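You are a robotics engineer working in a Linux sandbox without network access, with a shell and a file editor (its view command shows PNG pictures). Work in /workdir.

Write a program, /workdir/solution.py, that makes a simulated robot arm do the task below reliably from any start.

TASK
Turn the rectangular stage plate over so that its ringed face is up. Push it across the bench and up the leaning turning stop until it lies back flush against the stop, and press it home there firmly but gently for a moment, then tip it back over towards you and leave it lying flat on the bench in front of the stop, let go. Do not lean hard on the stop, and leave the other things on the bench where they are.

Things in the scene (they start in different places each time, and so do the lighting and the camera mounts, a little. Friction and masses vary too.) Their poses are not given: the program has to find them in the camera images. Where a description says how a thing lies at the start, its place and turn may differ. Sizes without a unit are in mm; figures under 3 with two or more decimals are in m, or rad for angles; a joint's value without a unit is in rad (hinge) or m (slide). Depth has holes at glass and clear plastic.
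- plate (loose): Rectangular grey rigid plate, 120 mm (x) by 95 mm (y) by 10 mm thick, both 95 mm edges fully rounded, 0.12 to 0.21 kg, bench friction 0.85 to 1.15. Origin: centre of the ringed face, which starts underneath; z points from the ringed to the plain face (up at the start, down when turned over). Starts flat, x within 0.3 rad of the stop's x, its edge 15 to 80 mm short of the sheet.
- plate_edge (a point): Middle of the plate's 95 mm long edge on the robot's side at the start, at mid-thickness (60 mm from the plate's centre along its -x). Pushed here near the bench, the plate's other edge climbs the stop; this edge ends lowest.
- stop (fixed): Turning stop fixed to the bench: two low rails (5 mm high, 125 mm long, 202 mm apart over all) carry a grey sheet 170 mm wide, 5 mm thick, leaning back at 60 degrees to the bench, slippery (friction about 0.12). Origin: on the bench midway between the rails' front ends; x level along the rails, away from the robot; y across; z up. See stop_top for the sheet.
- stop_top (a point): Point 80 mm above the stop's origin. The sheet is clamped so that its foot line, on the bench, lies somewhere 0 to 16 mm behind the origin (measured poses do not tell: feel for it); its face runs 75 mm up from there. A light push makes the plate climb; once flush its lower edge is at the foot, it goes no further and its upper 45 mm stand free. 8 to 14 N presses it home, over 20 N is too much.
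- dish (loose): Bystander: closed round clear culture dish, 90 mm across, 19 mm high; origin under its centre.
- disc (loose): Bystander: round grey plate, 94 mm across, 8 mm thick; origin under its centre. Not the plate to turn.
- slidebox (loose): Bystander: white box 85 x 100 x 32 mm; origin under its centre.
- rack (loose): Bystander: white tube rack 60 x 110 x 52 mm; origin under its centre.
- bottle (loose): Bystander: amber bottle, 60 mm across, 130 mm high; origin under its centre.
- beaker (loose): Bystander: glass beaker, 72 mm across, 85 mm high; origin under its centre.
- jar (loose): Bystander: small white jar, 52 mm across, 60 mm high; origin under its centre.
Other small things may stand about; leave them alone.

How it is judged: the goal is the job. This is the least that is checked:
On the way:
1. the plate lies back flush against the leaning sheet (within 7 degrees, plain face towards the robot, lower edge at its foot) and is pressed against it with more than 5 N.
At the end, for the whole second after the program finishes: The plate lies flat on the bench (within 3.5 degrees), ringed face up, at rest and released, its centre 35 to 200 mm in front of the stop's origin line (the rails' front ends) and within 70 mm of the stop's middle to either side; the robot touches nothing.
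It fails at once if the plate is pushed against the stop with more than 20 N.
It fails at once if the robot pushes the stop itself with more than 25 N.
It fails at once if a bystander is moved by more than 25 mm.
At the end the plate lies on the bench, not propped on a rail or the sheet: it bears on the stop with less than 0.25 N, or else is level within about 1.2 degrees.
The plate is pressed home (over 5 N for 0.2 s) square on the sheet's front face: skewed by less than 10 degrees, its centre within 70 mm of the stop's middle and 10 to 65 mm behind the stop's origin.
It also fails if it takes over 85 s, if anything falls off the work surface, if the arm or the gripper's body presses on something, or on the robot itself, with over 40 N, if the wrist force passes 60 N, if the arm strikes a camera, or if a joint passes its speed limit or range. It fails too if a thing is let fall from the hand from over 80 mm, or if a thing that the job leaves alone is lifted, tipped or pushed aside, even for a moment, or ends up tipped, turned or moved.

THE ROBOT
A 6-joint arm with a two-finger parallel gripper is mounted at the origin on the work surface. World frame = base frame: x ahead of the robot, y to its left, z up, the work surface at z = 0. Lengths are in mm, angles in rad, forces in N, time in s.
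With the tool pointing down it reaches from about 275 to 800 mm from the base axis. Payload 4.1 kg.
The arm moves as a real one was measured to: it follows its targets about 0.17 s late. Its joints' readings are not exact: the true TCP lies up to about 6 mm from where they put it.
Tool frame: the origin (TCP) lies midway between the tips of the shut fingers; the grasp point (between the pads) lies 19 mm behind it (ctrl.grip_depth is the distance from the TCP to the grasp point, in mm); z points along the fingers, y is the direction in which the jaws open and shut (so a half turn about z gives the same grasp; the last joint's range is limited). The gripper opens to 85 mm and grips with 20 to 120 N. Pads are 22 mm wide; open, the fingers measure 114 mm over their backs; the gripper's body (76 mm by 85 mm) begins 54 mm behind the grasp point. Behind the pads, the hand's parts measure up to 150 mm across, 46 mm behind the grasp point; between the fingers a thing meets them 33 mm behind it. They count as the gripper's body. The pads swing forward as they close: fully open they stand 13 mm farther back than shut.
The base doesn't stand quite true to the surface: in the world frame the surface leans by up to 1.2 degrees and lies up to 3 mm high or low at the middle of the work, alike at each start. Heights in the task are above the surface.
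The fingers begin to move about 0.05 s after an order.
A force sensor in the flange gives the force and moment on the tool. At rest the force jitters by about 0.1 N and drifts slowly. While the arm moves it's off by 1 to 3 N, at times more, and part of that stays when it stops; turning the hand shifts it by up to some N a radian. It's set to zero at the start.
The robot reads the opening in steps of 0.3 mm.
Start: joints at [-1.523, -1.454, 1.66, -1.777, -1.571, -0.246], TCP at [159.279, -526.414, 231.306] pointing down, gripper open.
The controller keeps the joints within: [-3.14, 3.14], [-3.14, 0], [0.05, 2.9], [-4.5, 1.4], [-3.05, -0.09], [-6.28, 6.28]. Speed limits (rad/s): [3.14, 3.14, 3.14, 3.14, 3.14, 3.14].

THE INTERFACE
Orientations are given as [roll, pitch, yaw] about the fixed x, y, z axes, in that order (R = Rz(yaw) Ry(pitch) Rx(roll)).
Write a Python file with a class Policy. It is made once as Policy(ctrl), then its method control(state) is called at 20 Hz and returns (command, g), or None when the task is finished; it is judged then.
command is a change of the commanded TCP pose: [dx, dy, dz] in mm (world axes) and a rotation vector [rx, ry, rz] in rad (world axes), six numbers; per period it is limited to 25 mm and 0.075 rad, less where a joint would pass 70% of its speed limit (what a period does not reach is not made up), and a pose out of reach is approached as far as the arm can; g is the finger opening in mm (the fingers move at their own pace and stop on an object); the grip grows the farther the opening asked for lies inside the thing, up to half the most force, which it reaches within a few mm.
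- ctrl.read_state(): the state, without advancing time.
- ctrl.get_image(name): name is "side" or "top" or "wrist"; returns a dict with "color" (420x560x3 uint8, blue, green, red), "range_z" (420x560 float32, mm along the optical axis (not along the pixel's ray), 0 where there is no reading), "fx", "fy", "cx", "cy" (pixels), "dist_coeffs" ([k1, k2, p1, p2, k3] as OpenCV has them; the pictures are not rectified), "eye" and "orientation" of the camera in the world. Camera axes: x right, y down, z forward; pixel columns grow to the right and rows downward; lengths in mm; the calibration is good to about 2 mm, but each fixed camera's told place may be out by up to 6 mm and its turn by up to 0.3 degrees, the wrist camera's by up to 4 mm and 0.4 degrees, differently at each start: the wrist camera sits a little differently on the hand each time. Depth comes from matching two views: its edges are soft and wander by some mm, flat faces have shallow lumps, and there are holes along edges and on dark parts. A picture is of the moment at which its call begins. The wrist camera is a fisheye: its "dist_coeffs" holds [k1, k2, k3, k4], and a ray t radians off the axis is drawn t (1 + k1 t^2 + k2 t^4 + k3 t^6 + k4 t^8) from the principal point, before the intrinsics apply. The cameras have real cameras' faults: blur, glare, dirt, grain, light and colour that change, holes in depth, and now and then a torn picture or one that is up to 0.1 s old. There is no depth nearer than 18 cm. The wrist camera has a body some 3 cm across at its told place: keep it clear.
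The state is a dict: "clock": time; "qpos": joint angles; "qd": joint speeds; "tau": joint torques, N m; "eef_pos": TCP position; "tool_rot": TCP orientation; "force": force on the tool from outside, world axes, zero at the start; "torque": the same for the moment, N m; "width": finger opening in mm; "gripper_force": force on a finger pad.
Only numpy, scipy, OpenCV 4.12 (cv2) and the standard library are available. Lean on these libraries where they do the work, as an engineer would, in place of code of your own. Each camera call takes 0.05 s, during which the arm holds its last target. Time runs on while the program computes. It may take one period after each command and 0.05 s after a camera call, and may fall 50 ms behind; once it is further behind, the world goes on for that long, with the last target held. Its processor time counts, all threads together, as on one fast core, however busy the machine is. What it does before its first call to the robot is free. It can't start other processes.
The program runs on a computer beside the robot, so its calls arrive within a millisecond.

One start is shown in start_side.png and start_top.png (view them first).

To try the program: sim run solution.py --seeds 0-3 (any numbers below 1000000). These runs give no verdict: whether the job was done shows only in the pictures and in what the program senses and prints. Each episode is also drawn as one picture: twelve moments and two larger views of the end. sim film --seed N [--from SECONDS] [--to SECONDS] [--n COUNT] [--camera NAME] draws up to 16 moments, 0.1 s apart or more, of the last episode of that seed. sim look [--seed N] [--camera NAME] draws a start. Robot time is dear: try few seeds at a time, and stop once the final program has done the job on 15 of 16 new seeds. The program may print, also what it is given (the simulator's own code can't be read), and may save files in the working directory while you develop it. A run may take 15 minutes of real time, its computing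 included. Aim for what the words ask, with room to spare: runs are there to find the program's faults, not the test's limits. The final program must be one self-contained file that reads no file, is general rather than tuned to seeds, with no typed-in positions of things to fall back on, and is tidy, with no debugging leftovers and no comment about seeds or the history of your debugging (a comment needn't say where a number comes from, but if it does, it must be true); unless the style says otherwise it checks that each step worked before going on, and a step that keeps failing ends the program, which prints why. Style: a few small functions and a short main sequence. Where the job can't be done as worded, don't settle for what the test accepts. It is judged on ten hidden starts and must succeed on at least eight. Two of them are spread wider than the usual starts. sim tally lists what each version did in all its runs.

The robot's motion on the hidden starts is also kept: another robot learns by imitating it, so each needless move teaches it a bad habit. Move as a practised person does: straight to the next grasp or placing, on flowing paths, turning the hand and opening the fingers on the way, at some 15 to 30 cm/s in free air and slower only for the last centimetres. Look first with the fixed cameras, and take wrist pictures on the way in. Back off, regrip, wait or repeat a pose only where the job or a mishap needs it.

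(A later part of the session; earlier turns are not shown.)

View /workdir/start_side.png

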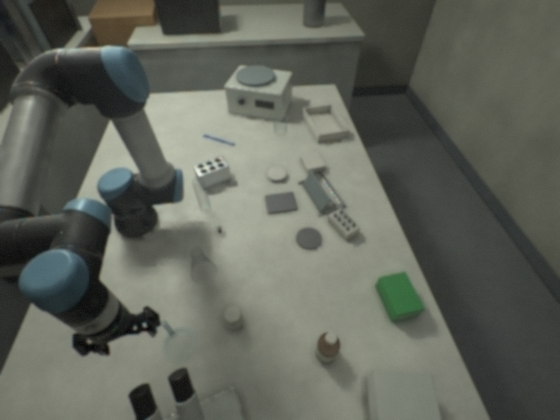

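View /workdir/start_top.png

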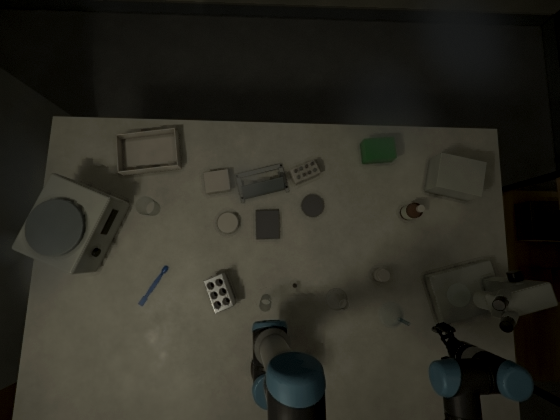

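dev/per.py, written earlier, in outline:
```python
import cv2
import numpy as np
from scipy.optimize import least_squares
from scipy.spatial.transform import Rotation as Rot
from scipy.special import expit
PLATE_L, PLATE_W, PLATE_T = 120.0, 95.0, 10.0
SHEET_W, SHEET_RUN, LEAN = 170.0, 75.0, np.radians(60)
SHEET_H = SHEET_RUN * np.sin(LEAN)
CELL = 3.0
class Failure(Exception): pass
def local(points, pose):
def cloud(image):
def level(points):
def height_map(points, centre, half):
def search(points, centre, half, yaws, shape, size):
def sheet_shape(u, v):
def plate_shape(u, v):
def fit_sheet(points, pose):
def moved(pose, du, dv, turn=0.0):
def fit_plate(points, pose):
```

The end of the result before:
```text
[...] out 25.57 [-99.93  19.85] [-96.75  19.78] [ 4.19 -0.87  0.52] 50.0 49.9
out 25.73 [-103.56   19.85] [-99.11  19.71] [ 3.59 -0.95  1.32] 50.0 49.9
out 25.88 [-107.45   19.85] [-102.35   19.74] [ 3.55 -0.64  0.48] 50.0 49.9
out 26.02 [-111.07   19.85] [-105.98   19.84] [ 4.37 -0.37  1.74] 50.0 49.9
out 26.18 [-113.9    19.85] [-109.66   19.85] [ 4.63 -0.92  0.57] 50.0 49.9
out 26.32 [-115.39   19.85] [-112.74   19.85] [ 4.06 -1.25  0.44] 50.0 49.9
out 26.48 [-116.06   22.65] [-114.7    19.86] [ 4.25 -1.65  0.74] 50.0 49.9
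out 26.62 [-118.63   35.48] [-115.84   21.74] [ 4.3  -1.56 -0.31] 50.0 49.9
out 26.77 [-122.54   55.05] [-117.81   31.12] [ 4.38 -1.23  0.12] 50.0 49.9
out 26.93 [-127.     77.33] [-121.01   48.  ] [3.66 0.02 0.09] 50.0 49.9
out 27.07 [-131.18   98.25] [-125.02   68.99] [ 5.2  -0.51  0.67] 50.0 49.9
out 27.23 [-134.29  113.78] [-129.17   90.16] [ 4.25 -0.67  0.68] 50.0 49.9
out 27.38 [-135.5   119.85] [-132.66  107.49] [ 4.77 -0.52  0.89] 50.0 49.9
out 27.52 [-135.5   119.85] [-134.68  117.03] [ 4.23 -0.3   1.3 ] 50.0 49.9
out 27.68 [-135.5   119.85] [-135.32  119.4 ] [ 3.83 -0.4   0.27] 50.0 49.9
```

```bash
cd /workdir; sim film --seed 0 --from 19 --to 28 --n 16 --camera wrist; cat > dev/w.py <<'E'
import pickle,sys
from per import *
np.set_printoptions(precision=2,suppress=True,linewidth=200)
log,ims,(pl,st,p,tops)=pickle.load(open(sys.argv[1],'rb'))
print(st,p,pl@[*p[:2],1])
out=[]
for ph,s,im in ims:
    pts=cloud(im); u,v=local(pts,st); pts=pts[(u>-260)&(u<100)&(abs(v)<200)]
    try:
        plane,pts=level(pts); 
        print(ph,s['eef_pos'],(plane@[*moved(p,-90,0)[:2],1]).round(1),plane[:2]*57,end=' ');print(fit_plate(pts,p),end=' ');print(fit_sheet(pts,st))
    except Exception as e: print(e)
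    z=im['range_z'];h=np.full(z.shape,-99.);h[z>0]=cloud(im)[:,2]
    hc=cv2.applyColorMap(np.clip((h+15)*3,0,255).astype('u1'),cv2.COLORMAP_TURBO);hc[h<-90]=0
    out.append(np.vstack([im['color'],hc]))
cv2.imwrite('dev/o0.png',np.vstack([np.hstack([out[i] for i in (0,2,4)]),np.hstack(out[-3:])]))
E
python3 dev/w.py data/t0.pkl
```

View /workdir/dev/o0.png

```text
picture: /workdir/pics/part_0_0.png
[579.19 -45.19  -0.29] [485.53 -11.04  -0.26   1.    -0.02] 4.099667745032487
operands could not be broadcast together with shapes (5,) (3,) 
operands could not be broadcast together with shapes (5,) (3,) 
operands could not be broadcast together with shapes (5,) (3,) 
operands could not be broadcast together with shapes (5,) (3,) 
operands could not be broadcast together with shapes (5,) (3,) 
operands could not be broadcast together with shapes (5,) (3,) 
operands could not be broadcast together with shapes (5,) (3,) 
operands could not be broadcast together with shapes (5,) (3,) 
operands could not be broadcast together with shapes (5,) (3,) 
operands could not be broadcast together with shapes (5,) (3,)
```

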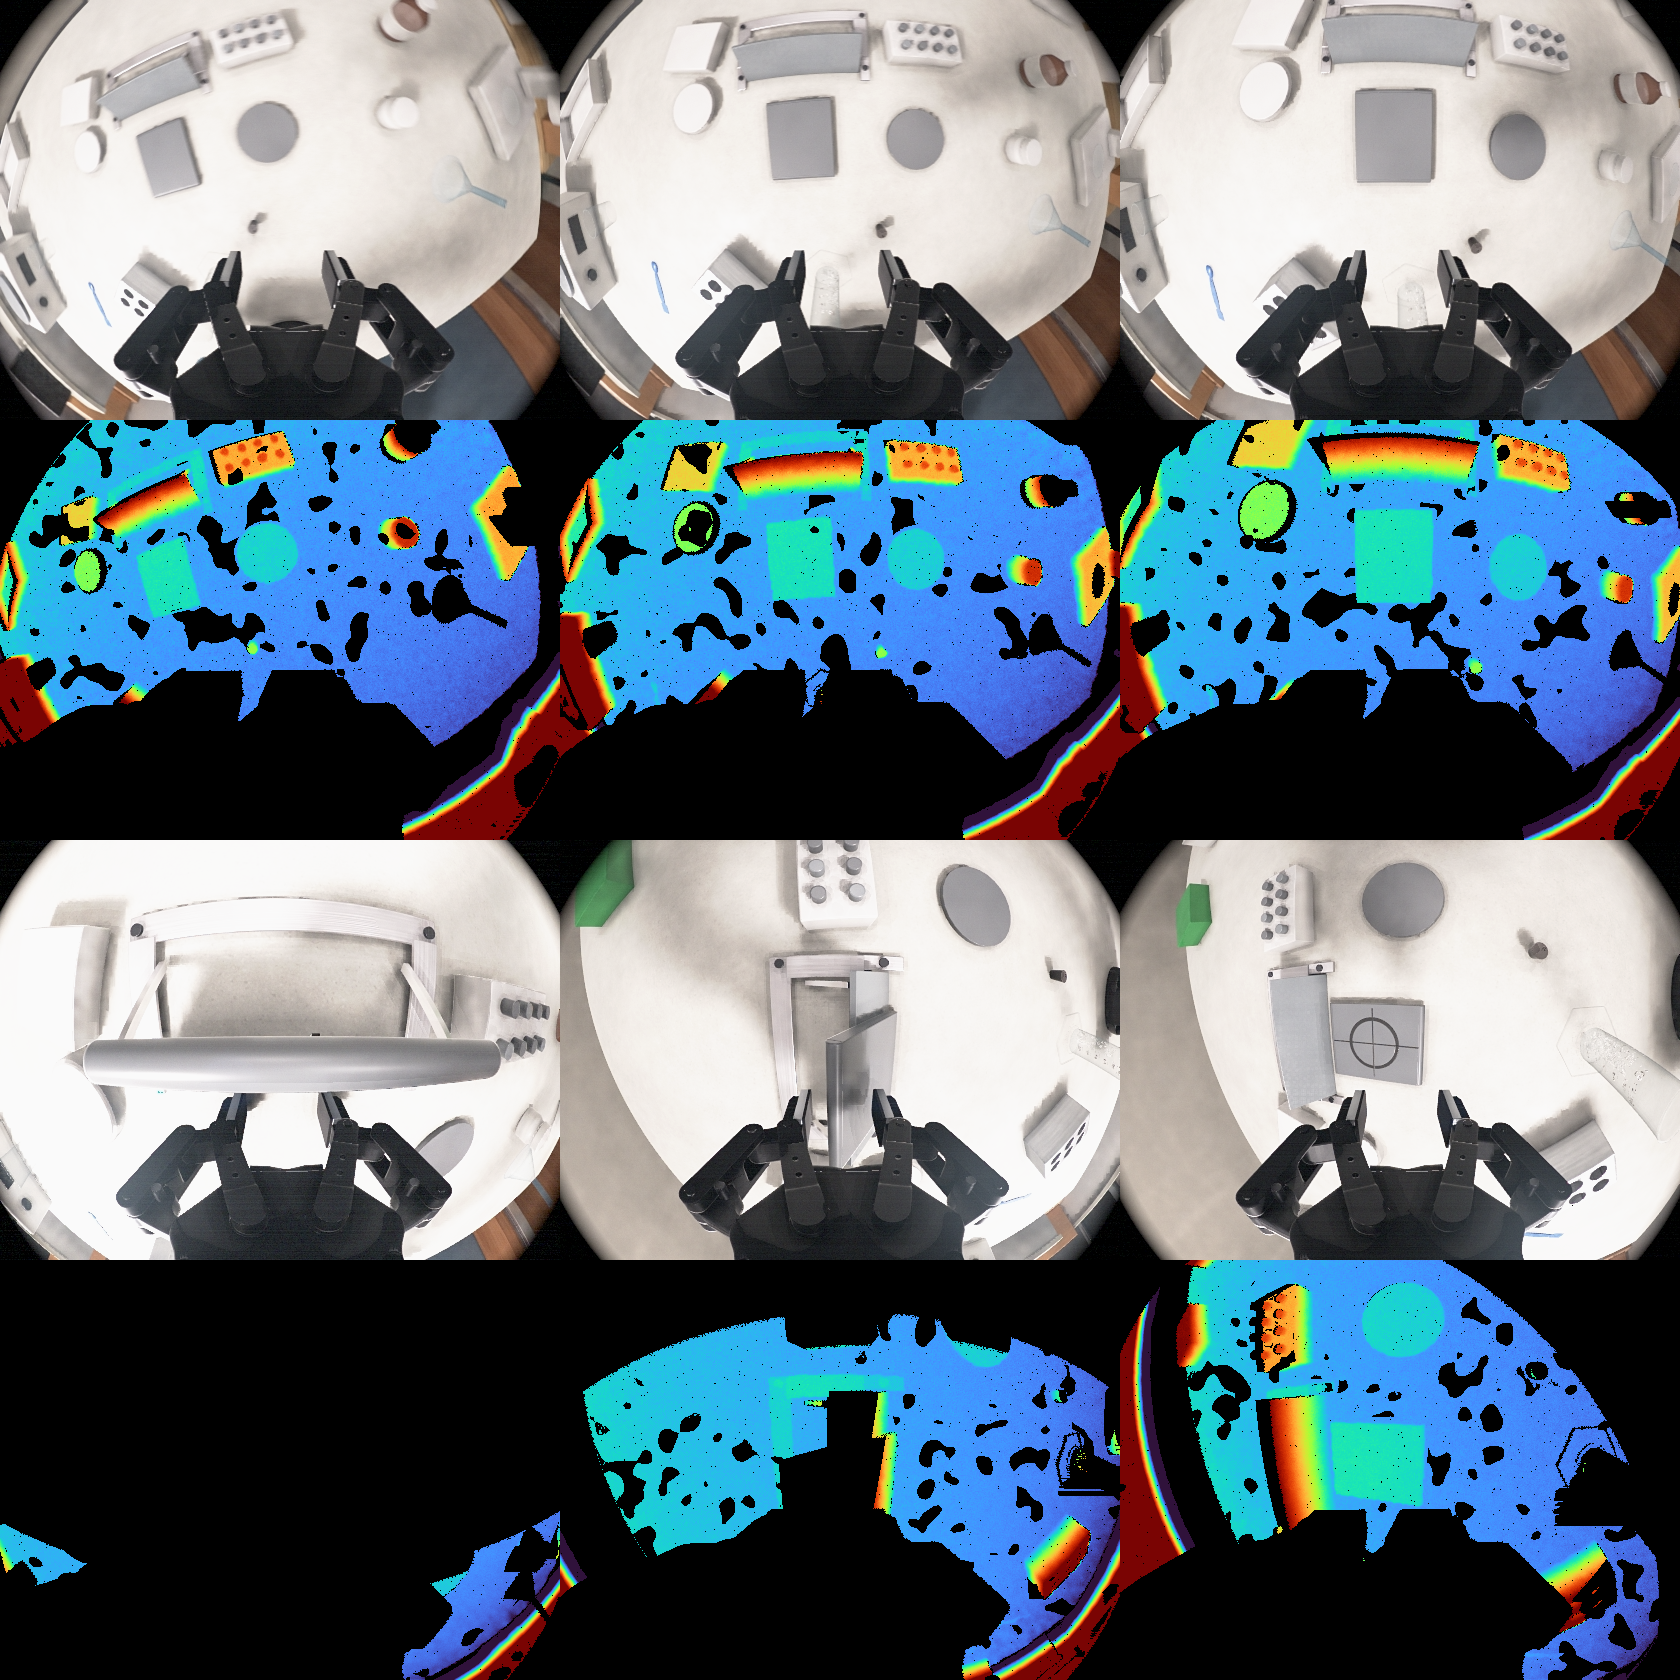

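View /workdir/pics/part_0_0.png

```bash
cd /workdir; sed -i "s/^print(st,p,pl/p=p[:3];print(st,p,pl/; s/print(fit_plate(pts,p),end=' ')/print(fit_plate(pts,p if ph=='in' else moved(st,-66,0)),end=' ')/" dev/w.py; python3 dev/w.py data/t0.pkl
```

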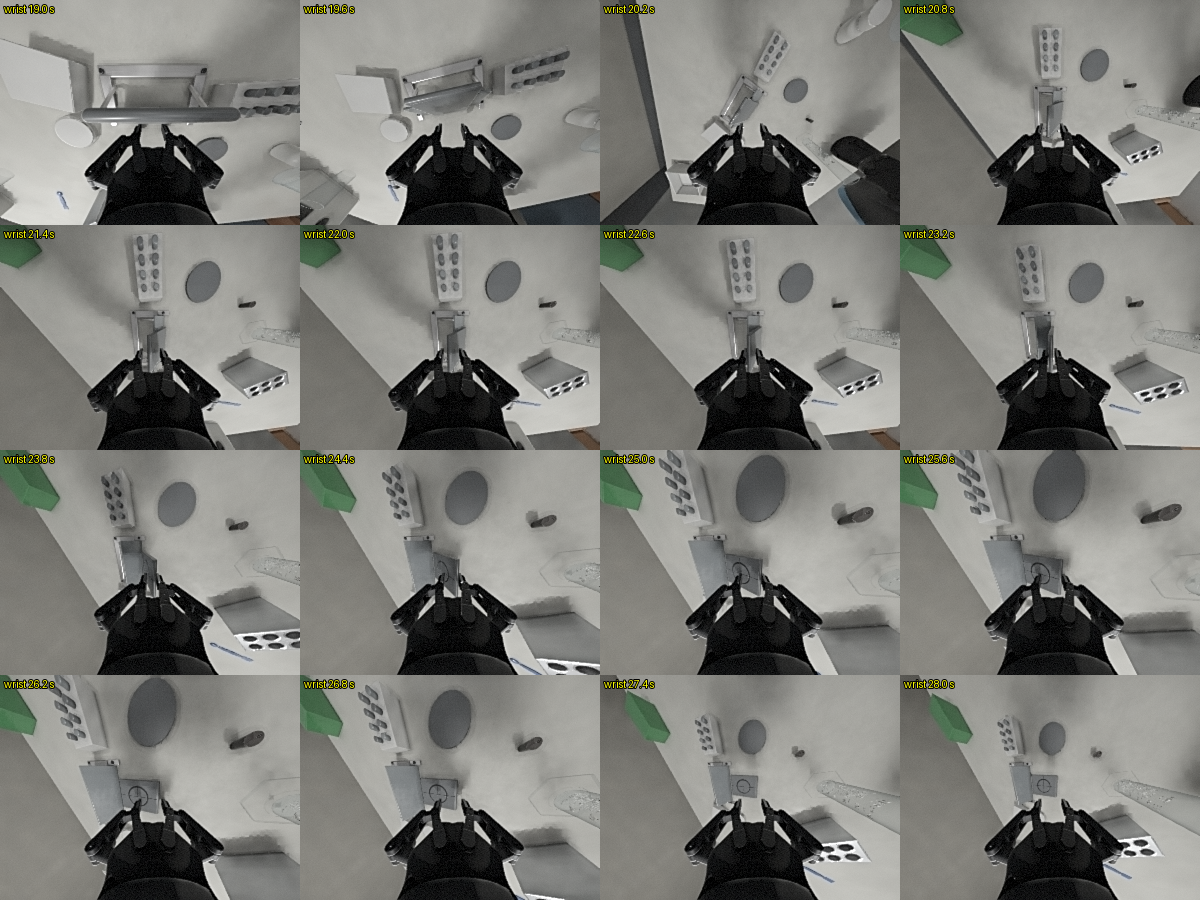

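```text
[579.19 -45.19  -0.29] [485.53 -11.04  -0.26] 4.099667745032487
in [ 345.6  -156.64  227.44] 2.2 [0.86 0.09] [479.65 -13.7   -0.27   1.02  -0.12] [572.57 -49.86  -0.28]
in [373.63 -89.71 219.95] 2.1 [0.82 0.19] [480.03 -13.7   -0.27   1.03  -0.12] [573.61 -47.1   -0.29]
in [390.48 -43.85 206.86] 2.0 [0.82 0.23] [480.36 -13.53  -0.26   1.02  -0.13] [573.82 -47.03  -0.29]
in [398.78 -15.26 186.39] 1.8 [0.83 0.26] [480.63 -14.23  -0.26   1.03  -0.2 ] [573.79 -47.01  -0.29]
in [401.4    0.4  157.67] 1.8 [0.81 0.27] [480.45 -14.2   -0.27   1.03  -0.08] [574.36 -46.68  -0.29]
in [401.26   7.73 122.  ] 1.7 [0.77 0.28] [480.73 -14.51  -0.27   1.02  -0.02] [574.06 -47.43  -0.29]
in [399.46  11.82  15.08] 1.4 [0.63 0.32] [485.53 -11.04  -0.26   1.     0.  ] sheet
press [560.25 -39.44  -0.37] 7.5 [ 1.52 -0.22] [516.   -26.15  -0.29   1.     0.  ] sheet
over [621.88 -58.47  79.45] 0.2 [ 1.07 -0.07] [502.73 -40.99  -0.27  -0.06   0.47] [562.05 -73.7   -0.11]
out [448.78  -6.51 117.27] 0.9 [ 1.11 -0.08] [512.3  -25.05  -0.29   0.93   0.91] [574.31 -50.55  -0.29]
```

```bash
cd /workdir; cat > solution.py <<'E'
"""Turn the stage plate over on the turning stop.

Two spread fingertips push the plate up the sheet and press it home. The jaws then
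straddle its free upper edge loosely, tip it over and lower it on the near finger.

Planar poses are (x, y, yaw). Hand poses are (x, y, z, yaw, tilt, opening), taken midway
between the fingertips. (u, v) are along and across a planar pose; the stop's pose lies
at the middle of the sheet's foot line. Units: mm, rad, N, s.
"""
import cv2
import numpy as np
from scipy.interpolate import BPoly
from scipy.optimize import least_squares
from scipy.spatial.transform import Rotation
from scipy.special import expit

DT = 0.05
PLATE_L, PLATE_W, PLATE_T = 120.0, 95.0, 10.0
EDGE_R = PLATE_T / 2
SHEET_W, SHEET_RUN, LEAN = 170.0, 75.0, np.radians(60)
SHEET_H = SHEET_RUN * np.sin(LEAN)
HEEL_U = -EDGE_R * np.tan(LEAN / 2)    # axis of the plate's lower edge when it is home
PAD_HALF = 11.0
HOME_U = HEEL_U - EDGE_R - PAD_HALF    # the pushing hand when the plate is home

CELL = 3.0                             # height map grid
TRAVEL_HEIGHT = 230.0                  # clears the glassware
PUSH_OPENING = 50.0
RUN_UP = 13.0                          # gap between fingers and plate at touch-down
CREEP = 5.5                            # speed at which a stiff contact is met
DOUBT_WRIST, DOUBT_TOP = 5.0, 15.0     # distance crept before a contact seen by that camera
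PRESS = 9.5                            # on top of the 1 to 2 N that the plate's weight gives
FORK_DEPTH = 20.0                      # how far the fingertips reach past the upper edge's axis
FORK_TILT = np.radians(18)             # small, so that the wrist stays high above the bench
TRIES = 3


class Mishap(Exception):
    """A step did not work."""


# ---------------------------------------------------------------- geometry

def local(points, pose):
    """(u, v) of world points in a planar pose."""
    d = np.asarray(points)[..., :2] - pose[:2]
    c, s = np.cos(pose[2]), np.sin(pose[2])
    return d[..., 0] * c + d[..., 1] * s, d[..., 1] * c - d[..., 0] * s


def moved(pose, u, v=0.0, turn=0.0):
    """A planar pose shifted and turned in its own axes."""
    c, s = np.cos(pose[2]), np.sin(pose[2])
    return pose + np.array([c * u - s * v, s * u + c * v, turn])


def ease(t):
    t = np.clip(t, 0, 1)
    return t * t * (3 - 2 * t)


def curve(*poses):
    """Dense Bezier curve with these control poses."""
    return BPoly(np.array(poses)[:, None], [0, 1])(np.linspace(0, 1, 200))


def timed(path, speed, accel=600.0, first=0.0, last=0.0):
    """One pose per period along a dense path, given the top, first and last speeds."""
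    steps = np.linalg.norm(np.diff(path, axis=0) * [1, 1, 1, 150, 150, 0.3], axis=1) + 1e-6
    mid = np.cumsum(steps) - steps / 2
    limit = np.sqrt(np.minimum(first ** 2 + 2 * accel * mid, last ** 2 + 2 * accel * (steps.sum() - mid)))
    clock = np.r_[0, np.cumsum(steps / np.minimum(speed, limit))]
    ticks = np.linspace(0, clock[-1], int(clock[-1] / DT) + 2)[1:]
    return np.column_stack([np.interp(ticks, clock, column) for column in path.T])


def closing_speed(distance, doubt):
    """Speed that falls to a creep `doubt` before an expected contact."""
    return CREEP + 4.0 * max(0.0, distance - doubt)


def tip_setback(opening):
    """How far the fingertips stand behind the TCP."""
    return 13.0 * (opening / 85.0) ** 3


def fork(angle, tilt, slack):
    """(u, height, opening) of jaws round the plate's upper edge, the plate at `angle` to the bench."""
    heel = np.array([HEEL_U - EDGE_R * (angle - LEAN), EDGE_R])
    edge = heel + (PLATE_L - PLATE_T) * np.array([np.cos(angle), np.sin(angle)])
    slant = angle - np.pi / 2 - tilt
    near, far = (EDGE_R / np.cos(a) + FORK_DEPTH * np.tan(a) + slack for a in (max(-slant, 0), max(slant, 0)))
    c, s = np.cos(tilt), np.sin(tilt)
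    u, height = edge + FORK_DEPTH * np.array([s, -c]) + (far - near) / 2 * np.array([c, s])
    return u, height, near + far


# ---------------------------------------------------------------- seeing

def cloud(image, stride=1):
    """World points of the pixels that have a depth, and their grey values."""
    rows, cols = stride * np.array(np.nonzero(image["range_z"][::stride, ::stride] > 0))
    if len(rows) < 1000:
        raise Mishap("the picture has no depth")
    rays = np.c_[(cols - image["cx"]) / image["fx"], (rows - image["cy"]) / image["fy"]]
    if len(image["dist_coeffs"]) == 4:
        rays = cv2.fisheye.undistortPoints(rays[None], np.eye(3), image["dist_coeffs"])[0]
    points = np.c_[rays, np.ones(len(rays))] * image["range_z"][rows, cols, None]
    world = points @ Rotation.from_euler("xyz", image["orientation"]).as_matrix().T + image["eye"]
    return world, cv2.cvtColor(image["color"], cv2.COLOR_BGR2GRAY)[rows, cols]


def level(points):
    """The bench plane, z = plane . (x, y, 1), and the points with z measured from it."""
    if len(points) < 1000:
        raise Mishap("the bench is not in view")
    design = np.c_[points[:, :2], np.ones(len(points))]
    some, z = design[::5], points[::5, 2]
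    plane = np.array([0, 0, np.percentile(z, 35)])
    for tolerance in (8, 6, 4, 4, 4):
        near = np.abs(some @ plane - z) < tolerance
        plane = np.linalg.lstsq(some[near], z[near], rcond=None)[0]
    return plane, np.c_[points[:, :2], points[:, 2] - design @ plane]


def sheet_shape(u, v):
    """Height of the sheet as a depth camera sees it, and where that model holds."""
    within = expit((SHEET_RUN * np.cos(LEAN) + 4 - u) / 2) * expit((SHEET_W / 2 - np.abs(v)) / 2)
    return np.clip(u * np.tan(LEAN), 0, SHEET_H) * within, (np.abs(v) < 100) & (u > -15) & (u < 70)


def plate_shape(u, v):
    """Height of the flat plate as a depth camera sees it, and where that model holds."""
    du, dv = PLATE_L / 2 - 1 - np.abs(u), PLATE_W / 2 - np.abs(v)
    return PLATE_T * expit(du / 1.5) * expit(dv / 1.5), (du > -12) & (dv > -12)


def search(points, shape, size, centre, reach, yaws):
    """Coarse pose, within `reach` of `centre`, of a shape that lies within `size` of its origin."""
    n = int((reach + size) / CELL)
    cells = np.round((points[:, :2] - centre) / CELL).astype(int) + n
    inside = ((cells >= 0) & (cells <= 2 * n)).all(axis=1)
    index = cells[inside] @ [2 * n + 1, 1]
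    total, count = (
        cv2.GaussianBlur(np.bincount(index, w, (2 * n + 1) ** 2).reshape(2 * n + 1, -1).astype("f4"), (0, 0), 1)
        for w in (np.clip(points[inside, 2], -10, 90), None))
    heights = total / (count + 1e-3)
    axis = CELL * np.arange(-int(size / CELL), int(size / CELL) + 1)
    grid = np.dstack(np.meshgrid(axis, axis, indexing="ij"))
    costs = []
    for yaw in yaws:
        model, mask = (a.astype("f4") for a in shape(*local(grid, [0, 0, yaw])))
        costs.append(cv2.matchTemplate(heights, model, cv2.TM_SQDIFF, mask=mask) / mask.sum())
    k, *cell = np.unravel_index(np.argmin(costs), np.shape(costs))
    return np.r_[centre + CELL * (np.array(cell) - len(costs[0]) // 2), yaws[k]]


def fit_stop(points, pose):
    """Refine the stop's pose on the points of the sheet's face."""
    points = points[(points[:, 2] > 16) & (points[:, 2] < 50)]
    for tolerance in (25, 8, 6):
        u, v = local(points, pose)
        foot = u - points[:, 2] / np.tan(LEAN)
        face = (np.abs(foot) < tolerance) & (np.abs(v) < SHEET_W / 2 + 15)
        inner = face & (np.abs(v) < SHEET_W / 2 - 20)
        if inner.sum() < 100:
            raise Mishap("the stop is not in view")
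        slope, shift = np.polyfit(v[inner], foot[inner], 1)
        left, right = np.percentile(v[face], [0.5, 99.5])
        pose = moved(pose, shift, (left + right) / 2, -slope)
    if abs(right - left - SHEET_W) > 25:
        raise Mishap("what was taken for the stop has the wrong width")
    return pose


def fit_plate(points, pose):
    """Refine the pose of the flat plate on its outline in depth."""
    u, v = local(points, pose)
    points = points[(np.abs(u) < PLATE_L / 2 + 20) & (np.abs(v) < PLATE_W / 2 + 20) & (points[:, 2] < 25)]
    if len(points) < 500:
        raise Mishap("the plate is not in view")
    points = points[::1 + len(points) // 3000]
    fit = least_squares(lambda p: p[3] * plate_shape(*local(points, p))[0] - points[:, 2], np.r_[pose, 1],
                        loss="soft_l1", f_scale=3, x_scale=[1, 1, 0.02, 0.1], ftol=1e-4, max_nfev=15)
    if not 0.65 < fit.x[3] < 1.35:
        raise Mishap("no plate lies flat in front of the stop")
    return fit.x[:3]


def find_plate(points, stop):
    yaws = stop[2] + np.arange(-0.56, 0.57, 0.08)
    return fit_plate(points, search(points, plate_shape, 96, moved(stop, -115)[:2], 75, yaws))


def survey(images):
    """Bench plane, stop and plate from pictures of the top camera."""
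    points = np.vstack([cloud(image)[0] for image in images])
    bench, points = level(points[(np.abs(points[:, 0] - 575) < 375) & (np.abs(points[:, 1]) < 450)])
    stop = fit_stop(points, search(points, sheet_shape, 125, np.array([600, 0]), 300, np.arange(-0.8, 0.81, 0.08)))
    return bench, stop, find_plate(points, stop)


def close_view(image, stop):
    """Bench plane, levelled points and their grey values round the stop, from a wrist picture."""
    points, grey = cloud(image, stride=2)
    u, v = local(points, stop)
    near = (u > -280) & (u < 80) & (np.abs(v) < 160)
    return *level(points[near]), grey[near]


def shows_ring(points, grey, plate):
    """Whether a dark line crosses nearly every sector round the plate's centre."""
    u, v = local(points, plate)
    radius = np.hypot(u, v)
    face = (radius > 15) & (radius < 42)
    sector = np.floor(np.arctan2(v, u) / (np.pi / 6))
    shades = [grey[face & (sector == k)] for k in np.unique(sector[face])]
    return np.mean([np.percentile(s, 3) < 0.85 * np.median(s) for s in shades] or [0]) > 0.7


# ---------------------------------------------------------------- acting

class Policy:
    def __init__(self, ctrl):
        self.ctrl = ctrl
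        self.script = self.main()

    def control(self, state):
        self.state = state
        return next(self.script, None)

    def main(self):
        self.take_over()
        try:
            self.look_from_above()
            yield from self.turn_plate()
            print("The plate is turned over.")
        except Mishap as mishap:
            print("Giving up:", mishap)

    def turn_plate(self):
        standing = False
        for attempt in range(TRIES):
            try:
                if attempt:
                    standing = yield from self.recover()
                    if not standing and self.ring_up:
                        return self.check_place()
                if not standing:
                    yield from self.approach()
                    yield from self.touch_bench()
                    free = yield from self.push()
                    yield from self.press(free)
                yield from self.straddle()
                yield from self.lay_down()
                return self.check_result()
            except Mishap as mishap:
                print(f"Try {attempt + 1}: {mishap}")
        yield from self.back_off()
        raise Mishap(f"the plate was not turned in {TRIES} tries")

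    # ---- the hand

    def take_over(self):
        """Start the commanded pose where the arm stands."""
        self.tcp = np.array(self.state["eef_pos"])
        self.rotation = Rotation.from_euler("xyz", self.state["tool_rot"])
        self.pose = np.r_[self.tips(), self.state["tool_rot"][2], 0, 85]

    def tips(self):
        """Measured point between the fingertips."""
        rotation = Rotation.from_euler("xyz", self.state["tool_rot"])
        return self.state["eef_pos"] - rotation.apply([0, 0, tip_setback(self.state["width"])])

    def force(self):
        """Force on the hand along the stop's x, and upwards."""
        force = self.state["force"]
        return np.array([local(force, [0, 0, self.stop[2]])[0], force[2]])

    def hand(self, planar, height, tilt=0.0, opening=PUSH_OPENING):
        """Hand pose at a height above the bench."""
        x, y, yaw = planar
        return np.array([x, y, self.bench @ [x, y, 1] + height, yaw, tilt, opening])

    def command(self, pose):
        """The step towards a hand pose, kept within what one period allows."""
        self.pose = np.array(pose)
        rotation = Rotation.from_euler("xyz", [np.pi + pose[4], 0, pose[3]])
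        shift = pose[:3] + rotation.apply([0, 0, tip_setback(pose[5])]) - self.tcp
        turn = (rotation * self.rotation.inv()).as_rotvec()
        shift /= max(1, np.linalg.norm(shift) / 24.5)
        turn /= max(1, np.linalg.norm(turn) / 0.074)
        self.tcp = self.tcp + shift
        self.rotation = Rotation.from_rotvec(turn) * self.rotation
        return np.r_[shift, turn], pose[5]

    def follow(self, poses, limit=np.inf):
        """Run through poses; a sudden rise of the force by `limit` is a mishap."""
        recent = [self.state["force"]]
        for pose in poses:
            yield self.command(pose)
            recent = recent[-4:] + [self.state["force"]]
            if np.linalg.norm(recent[-1] - recent[0]) > limit:
                raise Mishap("the hand met something on its way")

    def set_bench_height(self, x, y, z):
        self.bench[2] += z - self.bench @ [x, y, 1]

    # ---- the steps

    def look_from_above(self):
        for _ in range(TRIES):
            try:
                self.bench, self.stop, self.plate = survey([self.ctrl.get_image("top") for _ in range(2)])
                self.doubt = DOUBT_TOP
                return
            except Mishap as mishap:
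                print("Top camera:", mishap)
        raise Mishap("the plate and the stop were not found")

    def behind_plate(self, height):
        return self.hand(moved(self.plate, -PLATE_L / 2 - PAD_HALF - RUN_UP), height)

    def sight(self):
        """Stop, plate and bench height at the touch-down from a wrist picture; None if it is of no use."""
        try:
            bench, points, _ = close_view(self.ctrl.get_image("wrist"), self.stop)
            height = bench @ [*self.behind_plate(0)[:2], 1]
            return np.r_[fit_stop(points, self.stop), fit_plate(points, self.plate), height]
        except Mishap:
            return None

    def adopt(self, sights):
        """Take the median of wrist sights, if at least two agree; one may be stale or torn."""
        sights = [s for s in sights if s is not None]
        if len(sights) < 2:
            return
        middle = np.median(sights, axis=0)
        if sum(np.abs(s - middle).max() < 3 for s in sights) >= 2:
            self.stop, self.plate, self.doubt = middle[:3], middle[3:6], DOUBT_WRIST
            self.set_bench_height(*self.behind_plate(0)[:2], middle[6])

    def approach(self):
        """Swing in behind the plate, correcting the aim with wrist pictures before going down."""
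        above, goal = self.behind_plate(TRAVEL_HEIGHT), self.behind_plate(self.doubt + 15)
        path = timed(curve(self.pose, above, above, above, self.behind_plate(100), goal), 300,
                     last=closing_speed(15, 0))
        last_look = max(np.argmax(path[:, 2] < above[2] - 35), 6)
        yield from self.follow(path[:last_look - 6])
        sights = []
        for k in range(last_look - 6, last_look + 1, 3):
            sights.append(self.sight())      # takes the place of the pose path[k]
            yield from self.follow(path[k + 1:k + 3])
        self.adopt(sights)
        rest = path[last_look + 3:]
        blend = ease(np.linspace(0, 1.4, len(rest)))[:, None]
        yield from self.follow(rest + blend * (self.behind_plate(self.doubt + 15) - goal), limit=12)

    def touch_bench(self):
        """Feel the bench, because the fingertips must pass below the middle of the plate's edge."""
        height, recent = self.doubt + 15, [self.force()[1]]
        while recent[-1] - np.median(recent) < 3.5:
            if height < -20:
                raise Mishap("the bench was not felt")
            height -= closing_speed(height, self.doubt) * DT
            yield self.command(self.behind_plate(height))
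            recent = recent[-6:] + [self.force()[1]]
        self.set_bench_height(*self.tips())
        yield from self.follow([self.behind_plate(2.5)] * 2 + [self.behind_plate(1.2)])

    def pushing_pose(self, travel):
        """Hand pose that squares and centres the plate as it is pushed on by `travel`.

        The fingers rise a little until the plate is climbing: sinking, their friction
        would wedge its edge against the bench.
        """
        u, v = local(self.plate, self.stop)
        centring = np.clip(v, -20, 20) * ease(travel / 110)
        skew = (self.plate[2] - self.stop[2]) * (1 - ease(travel / 60))
        plate = moved(self.stop, u + travel, v - centring, skew)
        climbing = max(-PLATE_L / 2 - u, 0) + 15
        height = np.interp(travel, [-5, climbing, climbing + 70], [1.2, 3.0, 2.2])
        return self.hand(moved(plate, -PLATE_L / 2 - PAD_HALF), height)

    def push(self):
        """Push the plate up the sheet until it goes no farther; return the force just before that."""
        u = local(self.plate, self.stop)[0]
        meet, home = -PLATE_L / 2 - u, HOME_U + PAD_HALF + PLATE_L / 2 - u
        travel, speed, forces = -RUN_UP, 0.0, []
        while travel < home + self.doubt + 15:
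            cruise = np.interp(travel - meet, [10, 30], [45, 85])
            speed = min(speed + 12, cruise, closing_speed(home - travel, self.doubt))
            travel += speed * DT
            yield self.command(self.pushing_pose(travel))
            forces.append(self.force())
            if travel < 0 or len(forces) < 8:
                continue
            usual = np.median(forces[-12:-2], axis=0)
            if travel > home - self.doubt - 10 and usual[0] - forces[-1][0] > 2.8:
                return usual
            along, up = forces[-1] - np.median(forces[3:8], axis=0)
            if along < -13:
                raise Mishap("the plate jammed on its way")
            if up > 4:                       # brushing the bench or wedging the plate
                self.bench[2] += 0.12
        raise Mishap("the sheet's foot was not felt")

    def press(self, free):
        """Hold the pressing force for a moment, and note where the foot was felt."""
        forward = np.array([np.cos(self.stop[2]), np.sin(self.stop[2]), 0, 0, 0, 0])
        pose = self.pose + (local(self.tips(), self.stop)[0] - local(self.pose, self.stop)[0] + 0.8) * forward
        pose[2] += 0.3                       # puts the load on the sheet rather than on the bench
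        held = 0.0
        for _ in range(int(5 / DT)):
            yield self.command(pose)
            error = PRESS - (self.force() - free) @ [-np.sin(LEAN), np.cos(LEAN)]
            pose = pose + np.clip(0.014 * error, -0.3, 0.13) * forward
            held = held + DT if abs(error) < 2 else 0.0
            if held > 0.6:
                u, v = local(self.tips(), self.stop)
                if abs(u - HOME_U) > self.doubt + 10:
                    raise Mishap("the plate stopped away from the sheet's foot")
                self.home = moved(self.stop, u - HOME_U, v)
                return
        raise Mishap("the pressing force did not settle")

    def fork_pose(self, angle, tilt, slack):
        u, height, opening = fork(angle, tilt, slack)
        return self.hand(moved(self.home, u, 0, -np.pi / 2), height, tilt, opening)

    def straddle(self):
        """Rise, turn the hand a quarter turn and bring the jaws down round the plate's upper edge."""
        goal, up = self.fork_pose(LEAN, 0, 12), np.array([0, 0, 1, 0, 0, 0])
        height = self.pose[2] - self.bench @ [*self.pose[:2], 1]
        away = [self.hand(moved(self.home, HOME_U - 15), height + 10),
                self.hand(moved(self.home, HOME_U - 15, 0, -0.7), 150)] if height < 50 else []
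        yield from self.follow(timed(curve(self.pose, *away, goal + 90 * up, goal + 45 * up, goal), 220))

    def lay_down(self):
        """Tip the plate over, lower it on the near finger, slip the finger out and rise."""
        tip_height = 8.0
        edge_height = tip_height + FORK_DEPTH * np.cos(FORK_TILT) + EDGE_R * np.sin(FORK_TILT)
        last = np.pi - np.arcsin((edge_height - EDGE_R) / (PLATE_L - PLATE_T))
        arc = np.array([self.fork_pose(LEAN + t * (last - LEAN), FORK_TILT * ease(1.2 * t), 12 - 9 * ease(8 * t))
                        for t in np.linspace(0, 1, 200)])
        yield from self.follow(timed(arc, 150, accel=250, last=15), limit=10)
        back = np.r_[moved(self.home, -1)[:2] - self.home[:2], 0, 0, 0, 0]
        clear, up = self.pose + 12 * back, np.array([0, 0, 1, 0, 0, 0])
        yield from self.follow(timed(curve(self.pose, clear), 25, first=15, last=25), limit=10)
        top = clear + 10 * back + 110 * up
        yield from self.follow(timed(curve(clear, clear + 10 * back, top - 60 * up, top), 220, first=25))
        yield from self.follow([top] * 2)

    def look_at_plate(self):
        """Find the flat plate with the wrist camera and see which face is up."""
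        _, points, grey = close_view(self.ctrl.get_image("wrist"), self.stop)
        self.plate = find_plate(points, self.stop)
        self.ring_up = shows_ring(points, grey, self.plate)

    def check_place(self):
        u, v = local(self.plate, self.stop)
        if not (-200 < u < -51 and abs(v) < 70):
            raise Mishap("the plate does not lie clear in front of the stop")

    def check_result(self):
        for _ in range(TRIES):
            try:
                self.look_at_plate()
                if self.ring_up:
                    return self.check_place()
            except Mishap as mishap:
                print("Wrist camera:", mishap)
        raise Mishap("the plate was not seen lying with its ring up")

    def back_off(self):
        """Unload whatever the hand touches and go up to where the wrist camera sees the work."""
        here = np.r_[self.tips(), self.pose[3:]]
        yield self.command(here)
        view = self.hand(moved(self.stop, -150), TRAVEL_HEIGHT)
        risen = np.r_[here[:2], view[2], here[3:]]
        yield from self.follow(timed(curve(here, risen, risen, view), 200))
        yield from self.follow([view] * 6)

    def recover(self):
        """Look again after a mishap; return whether the plate stands pressed home on the sheet."""
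        yield from self.back_off()
        _, points, _ = close_view(self.ctrl.get_image("wrist"), self.stop)
        u, v = local(points, self.stop)
        over_sheet = (np.abs(u - 40) < 30) & (np.abs(v) < SHEET_W / 2) & (points[:, 2] > SHEET_H + 15)
        if over_sheet.sum() < 50:
            self.look_at_plate()
            return False
        if hasattr(self, "home"):
            return True
        # Standing but not pressed: carry on as if pushing a flat plate whose rear edge is just before the foot.
        self.plate = moved(self.stop, PLATE_L / 2 - 35, np.median(v[over_sheet]))
        self.ring_up = False
        return False
E
cat > dev/mk.py <<'E'
import sys
src=open('/workdir/solution.py').read()
src+='''

import pickle, os, time
np.set_printoptions(precision=2,suppress=True,linewidth=200)
Base=Policy
class Cam:
    def __init__(s,c): s.c=c; s.ims=[]
    def get_image(s,n):
        i=s.c.get_image(n); s.ims.append((n,i)); return i
class Policy(Base):
    def __init__(s,c):
        super().__init__(Cam(c)); s.log=[]; s.ph=''
    def control(s,st):
        r=super().control(st)
        if r is None:
            pickle.dump((s.log,s.ctrl.ims),open('/workdir/data/r_%d_%d.pkl'%tuple(s.top[:2]),'wb'))
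            for ph in dict.fromkeys(l[0] for l in s.log):
                L=[l for l in s.log if l[0]==ph]; f=np.array([l[4] for l in L]); f=f-f[0]
                print(' ',ph,'t %.2f'%L[0][1],'dF min',f.min(0),'max',f.max(0))
        else: s.log.append((s.ph,st['clock'],s.pose.copy(),s.tips(),s.force(),s.stop.copy(),s.bench.copy(),st['force']))
        return r
    def look_from_above(s):
        super().look_from_above(); s.top=s.stop.copy(); print('top',s.stop,'plate',np.array(local(s.plate,s.stop)),round(s.plate[2]-s.stop[2],2),'slope',s.bench[:2]*57)
    def adopt(s,S):
        super().adopt(S); ok=[x for x in S if x is not None]; print('sights',len(ok),'spread',np.ptp(ok,axis=0) if ok else 0,'vs top',np.array(local(s.stop,s.top)),round(s.stop[2]-s.top[2],3),'doubt',s.doubt)
    def check_result(s):
        super().check_result(); print('final',np.array(local(s.plate,s.home)),round(s.plate[2]-s.stop[2],3))
    def approach(s):
        s.ph='approach'; yield from super().approach()
    def touch_bench(s):
        s.ph='touch'; b=s.bench[2]; yield from super().touch_bench(); print('BENCH err %.1f'%(s.bench[2]-b))
    def push(s):
        s.ph='push'; b=s.bench[2]; r=yield from super().push(); print('lift %.2f'%(s.bench[2]-b)); return r
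    def press(s,f):
        s.ph='press'; yield from super().press(f); print('FOOT err',np.array(local(s.home,s.stop)))
        print('press N',np.array([(l[4]-f)@[-.866,.5] for l in s.log if l[0]=='press']).round(1))
        if PROBE:
            s.ph='probe'
            p=s.hand(moved(s.home,HOME_U-5),2.2); yield from s.follow([p]*8); f0=s.force()[1]
            while s.force()[1]-f0<3: p[2]-=.15; yield s.command(p)
            t=s.tips(); print('PROBE bench at foot %.2f'%(t[2]-s.bench@[*t[:2],1])); p[2]=t[2]+3; yield from s.follow([p]*3)
    def straddle(s):
        s.ph='straddle'; yield from super().straddle()
    def lay_down(s):
        s.ph='lay'; yield from super().lay_down()
    def back_off(s):
        s.ph='back'; yield from super().back_off()
PROBE=%d
'''.replace('PROBE=%d','PROBE=%d'%('probe' in sys.argv))
open('/workdir/dev/logged.py','w').write(src)
E
python3 dev/mk.py probe; sim run dev/logged.py --seeds 1-3
```

```text
seed 1: ran (18.97 s, 0.12 s of it while the program computed)
  peaks (forces smoothed over 0.04 s; joint_speed as a share of its limit): {'wrist_N': 11.49, 'joint_speed': 0.43}
  printed:
    top [660.71  51.63   0.26] plate [-109.09   11.47] 0.05 slope [0.21 0.37]
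    sights 3 spread [0.5  1.32 0.01 0.11 0.02 0.01 0.18] vs top [ 2.11 -7.57] 0.014 doubt 5.0
    BENCH err -2.0
    lift 0.00
    FOOT err [3.38 0.01]
    press N [4.3 7.2 8.  6.9 6.  6.  6.  6.4 6.9 7.2 7.8 8.2 8.3 8.8 8.9 9.2 9.6 9.7 9.5 9.4 9.4 9.9]
    PROBE bench at foot 1.59
    final [-62.45  -1.01] 0.001
    The plate is turned over.
      approach t 0.00 dF min [-0.73 -1.85] max [5.76 2.77]
      touch t 3.33 dF min [-5.44 -0.42] max [ 1.06 14.7 ]
      push t 5.47 dF min [-5.05 -1.84] max [0.48 0.38]
      press t 10.43 dF min [-5.77 -0.74] max [0.   1.38]
      probe t 11.53 dF min [ 0.   -3.53] max [11.33  2.57]
      straddle t 12.47 dF min [-3.79 -2.12] max [1.53 0.97]
      lay t 14.32 dF min [-3.15 -1.63] max [1.78 1.39]
seed 2: ran (18.95 s, 0.15 s of it while the program computed)
  peaks (forces smoothed over 0.04 s; joint_speed as a share of its limit): {'wrist_N': 11.93, 'joint_speed': 0.41}
  printed:
    top [631.29  17.68  -0.21] plate [-102.71   -7.62] -0.16 slope [0.5  0.17]
    sights 3 spread [0.29 1.94 0.   0.3  0.15 0.01 0.51] vs top [-6.3  -0.73] -0.043 doubt 5.0
    BENCH err 0.4
    lift 0.00
    FOOT err [4.61 0.04]
    press N [3.8 7.  7.2 6.1 5.9 5.8 5.8 6.3 6.7 7.4 7.6 7.8 8.2 9.  8.9 9.2 9.5 9.5 9.4 9.6 9.3 9.8]
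    PROBE bench at foot 0.82
    final [-69.34   4.05] -0.001
    The plate is turned over.
      approach t 0.00 dF min [-1.36 -1.31] max [1.01 1.62]
      touch t 3.40 dF min [-5.71  0.  ] max [ 0.93 15.09]
      push t 5.10 dF min [-4.94 -1.55] max [0.   0.87]
      press t 10.15 dF min [-5.82 -0.35] max [0.   2.04]
      probe t 11.25 dF min [ 0.   -3.18] max [12.05  3.42]
      straddle t 12.45 dF min [-1.02 -1.41] max [1.17 1.48]
      lay t 14.30 dF min [-2.43 -2.23] max [1.73 1.11]
seed 3: ran (18.59 s, 0.14 s of it while the program computed)
  peaks (forces smoothed over 0.04 s; joint_speed as a share of its limit): {'wrist_N': 12.27, 'joint_speed': 0.43}
  printed:
    top [624.85 -32.92   0.05] plate [-104.36   -2.51] 0.12 slope [ 0.33 -0.05]
    sights 3 spread [0.27 1.16 0.   0.08 0.57 0.01 0.01] vs top [-1.12  1.95] -0.001 doubt 5.0
    BENCH err -2.9
    lift 0.00
    FOOT err [2.02 0.05]
    press N [5.2 8.4 9.  7.5 6.4 6.2 6.4 6.8 7.1 8.  8.1 8.5 8.8 8.9 9.  9.4 9.2 9.4 9.5 9.6 9.8]
    PROBE bench at foot 1.36
    final [-68.87   0.08] -0.001
    The plate is turned over.
      approach t 0.00 dF min [-3.06 -2.19] max [0.04 1.66]
      touch t 3.09 dF min [-4.96  0.  ] max [ 1.76 15.88]
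      push t 5.39 dF min [-6.27 -2.11] max [0.4  0.59]
      press t 10.04 dF min [-4.96 -1.2 ] max [0.   1.78]
      probe t 11.09 dF min [ 0.  -3.5] max [11.26  1.88]
      straddle t 12.09 dF min [-0.76 -0.95] max [2.62 2.51]
      lay t 13.94 dF min [-1.18 -1.06] max [2.69 1.75]
seed 1 drawn, picture: /workdir/pics/film_12_1.png
seed 2 drawn, picture: /workdir/pics/film_12_2.png
seed 3 drawn, picture: /workdir/pics/film_12_3.png
3 run
```

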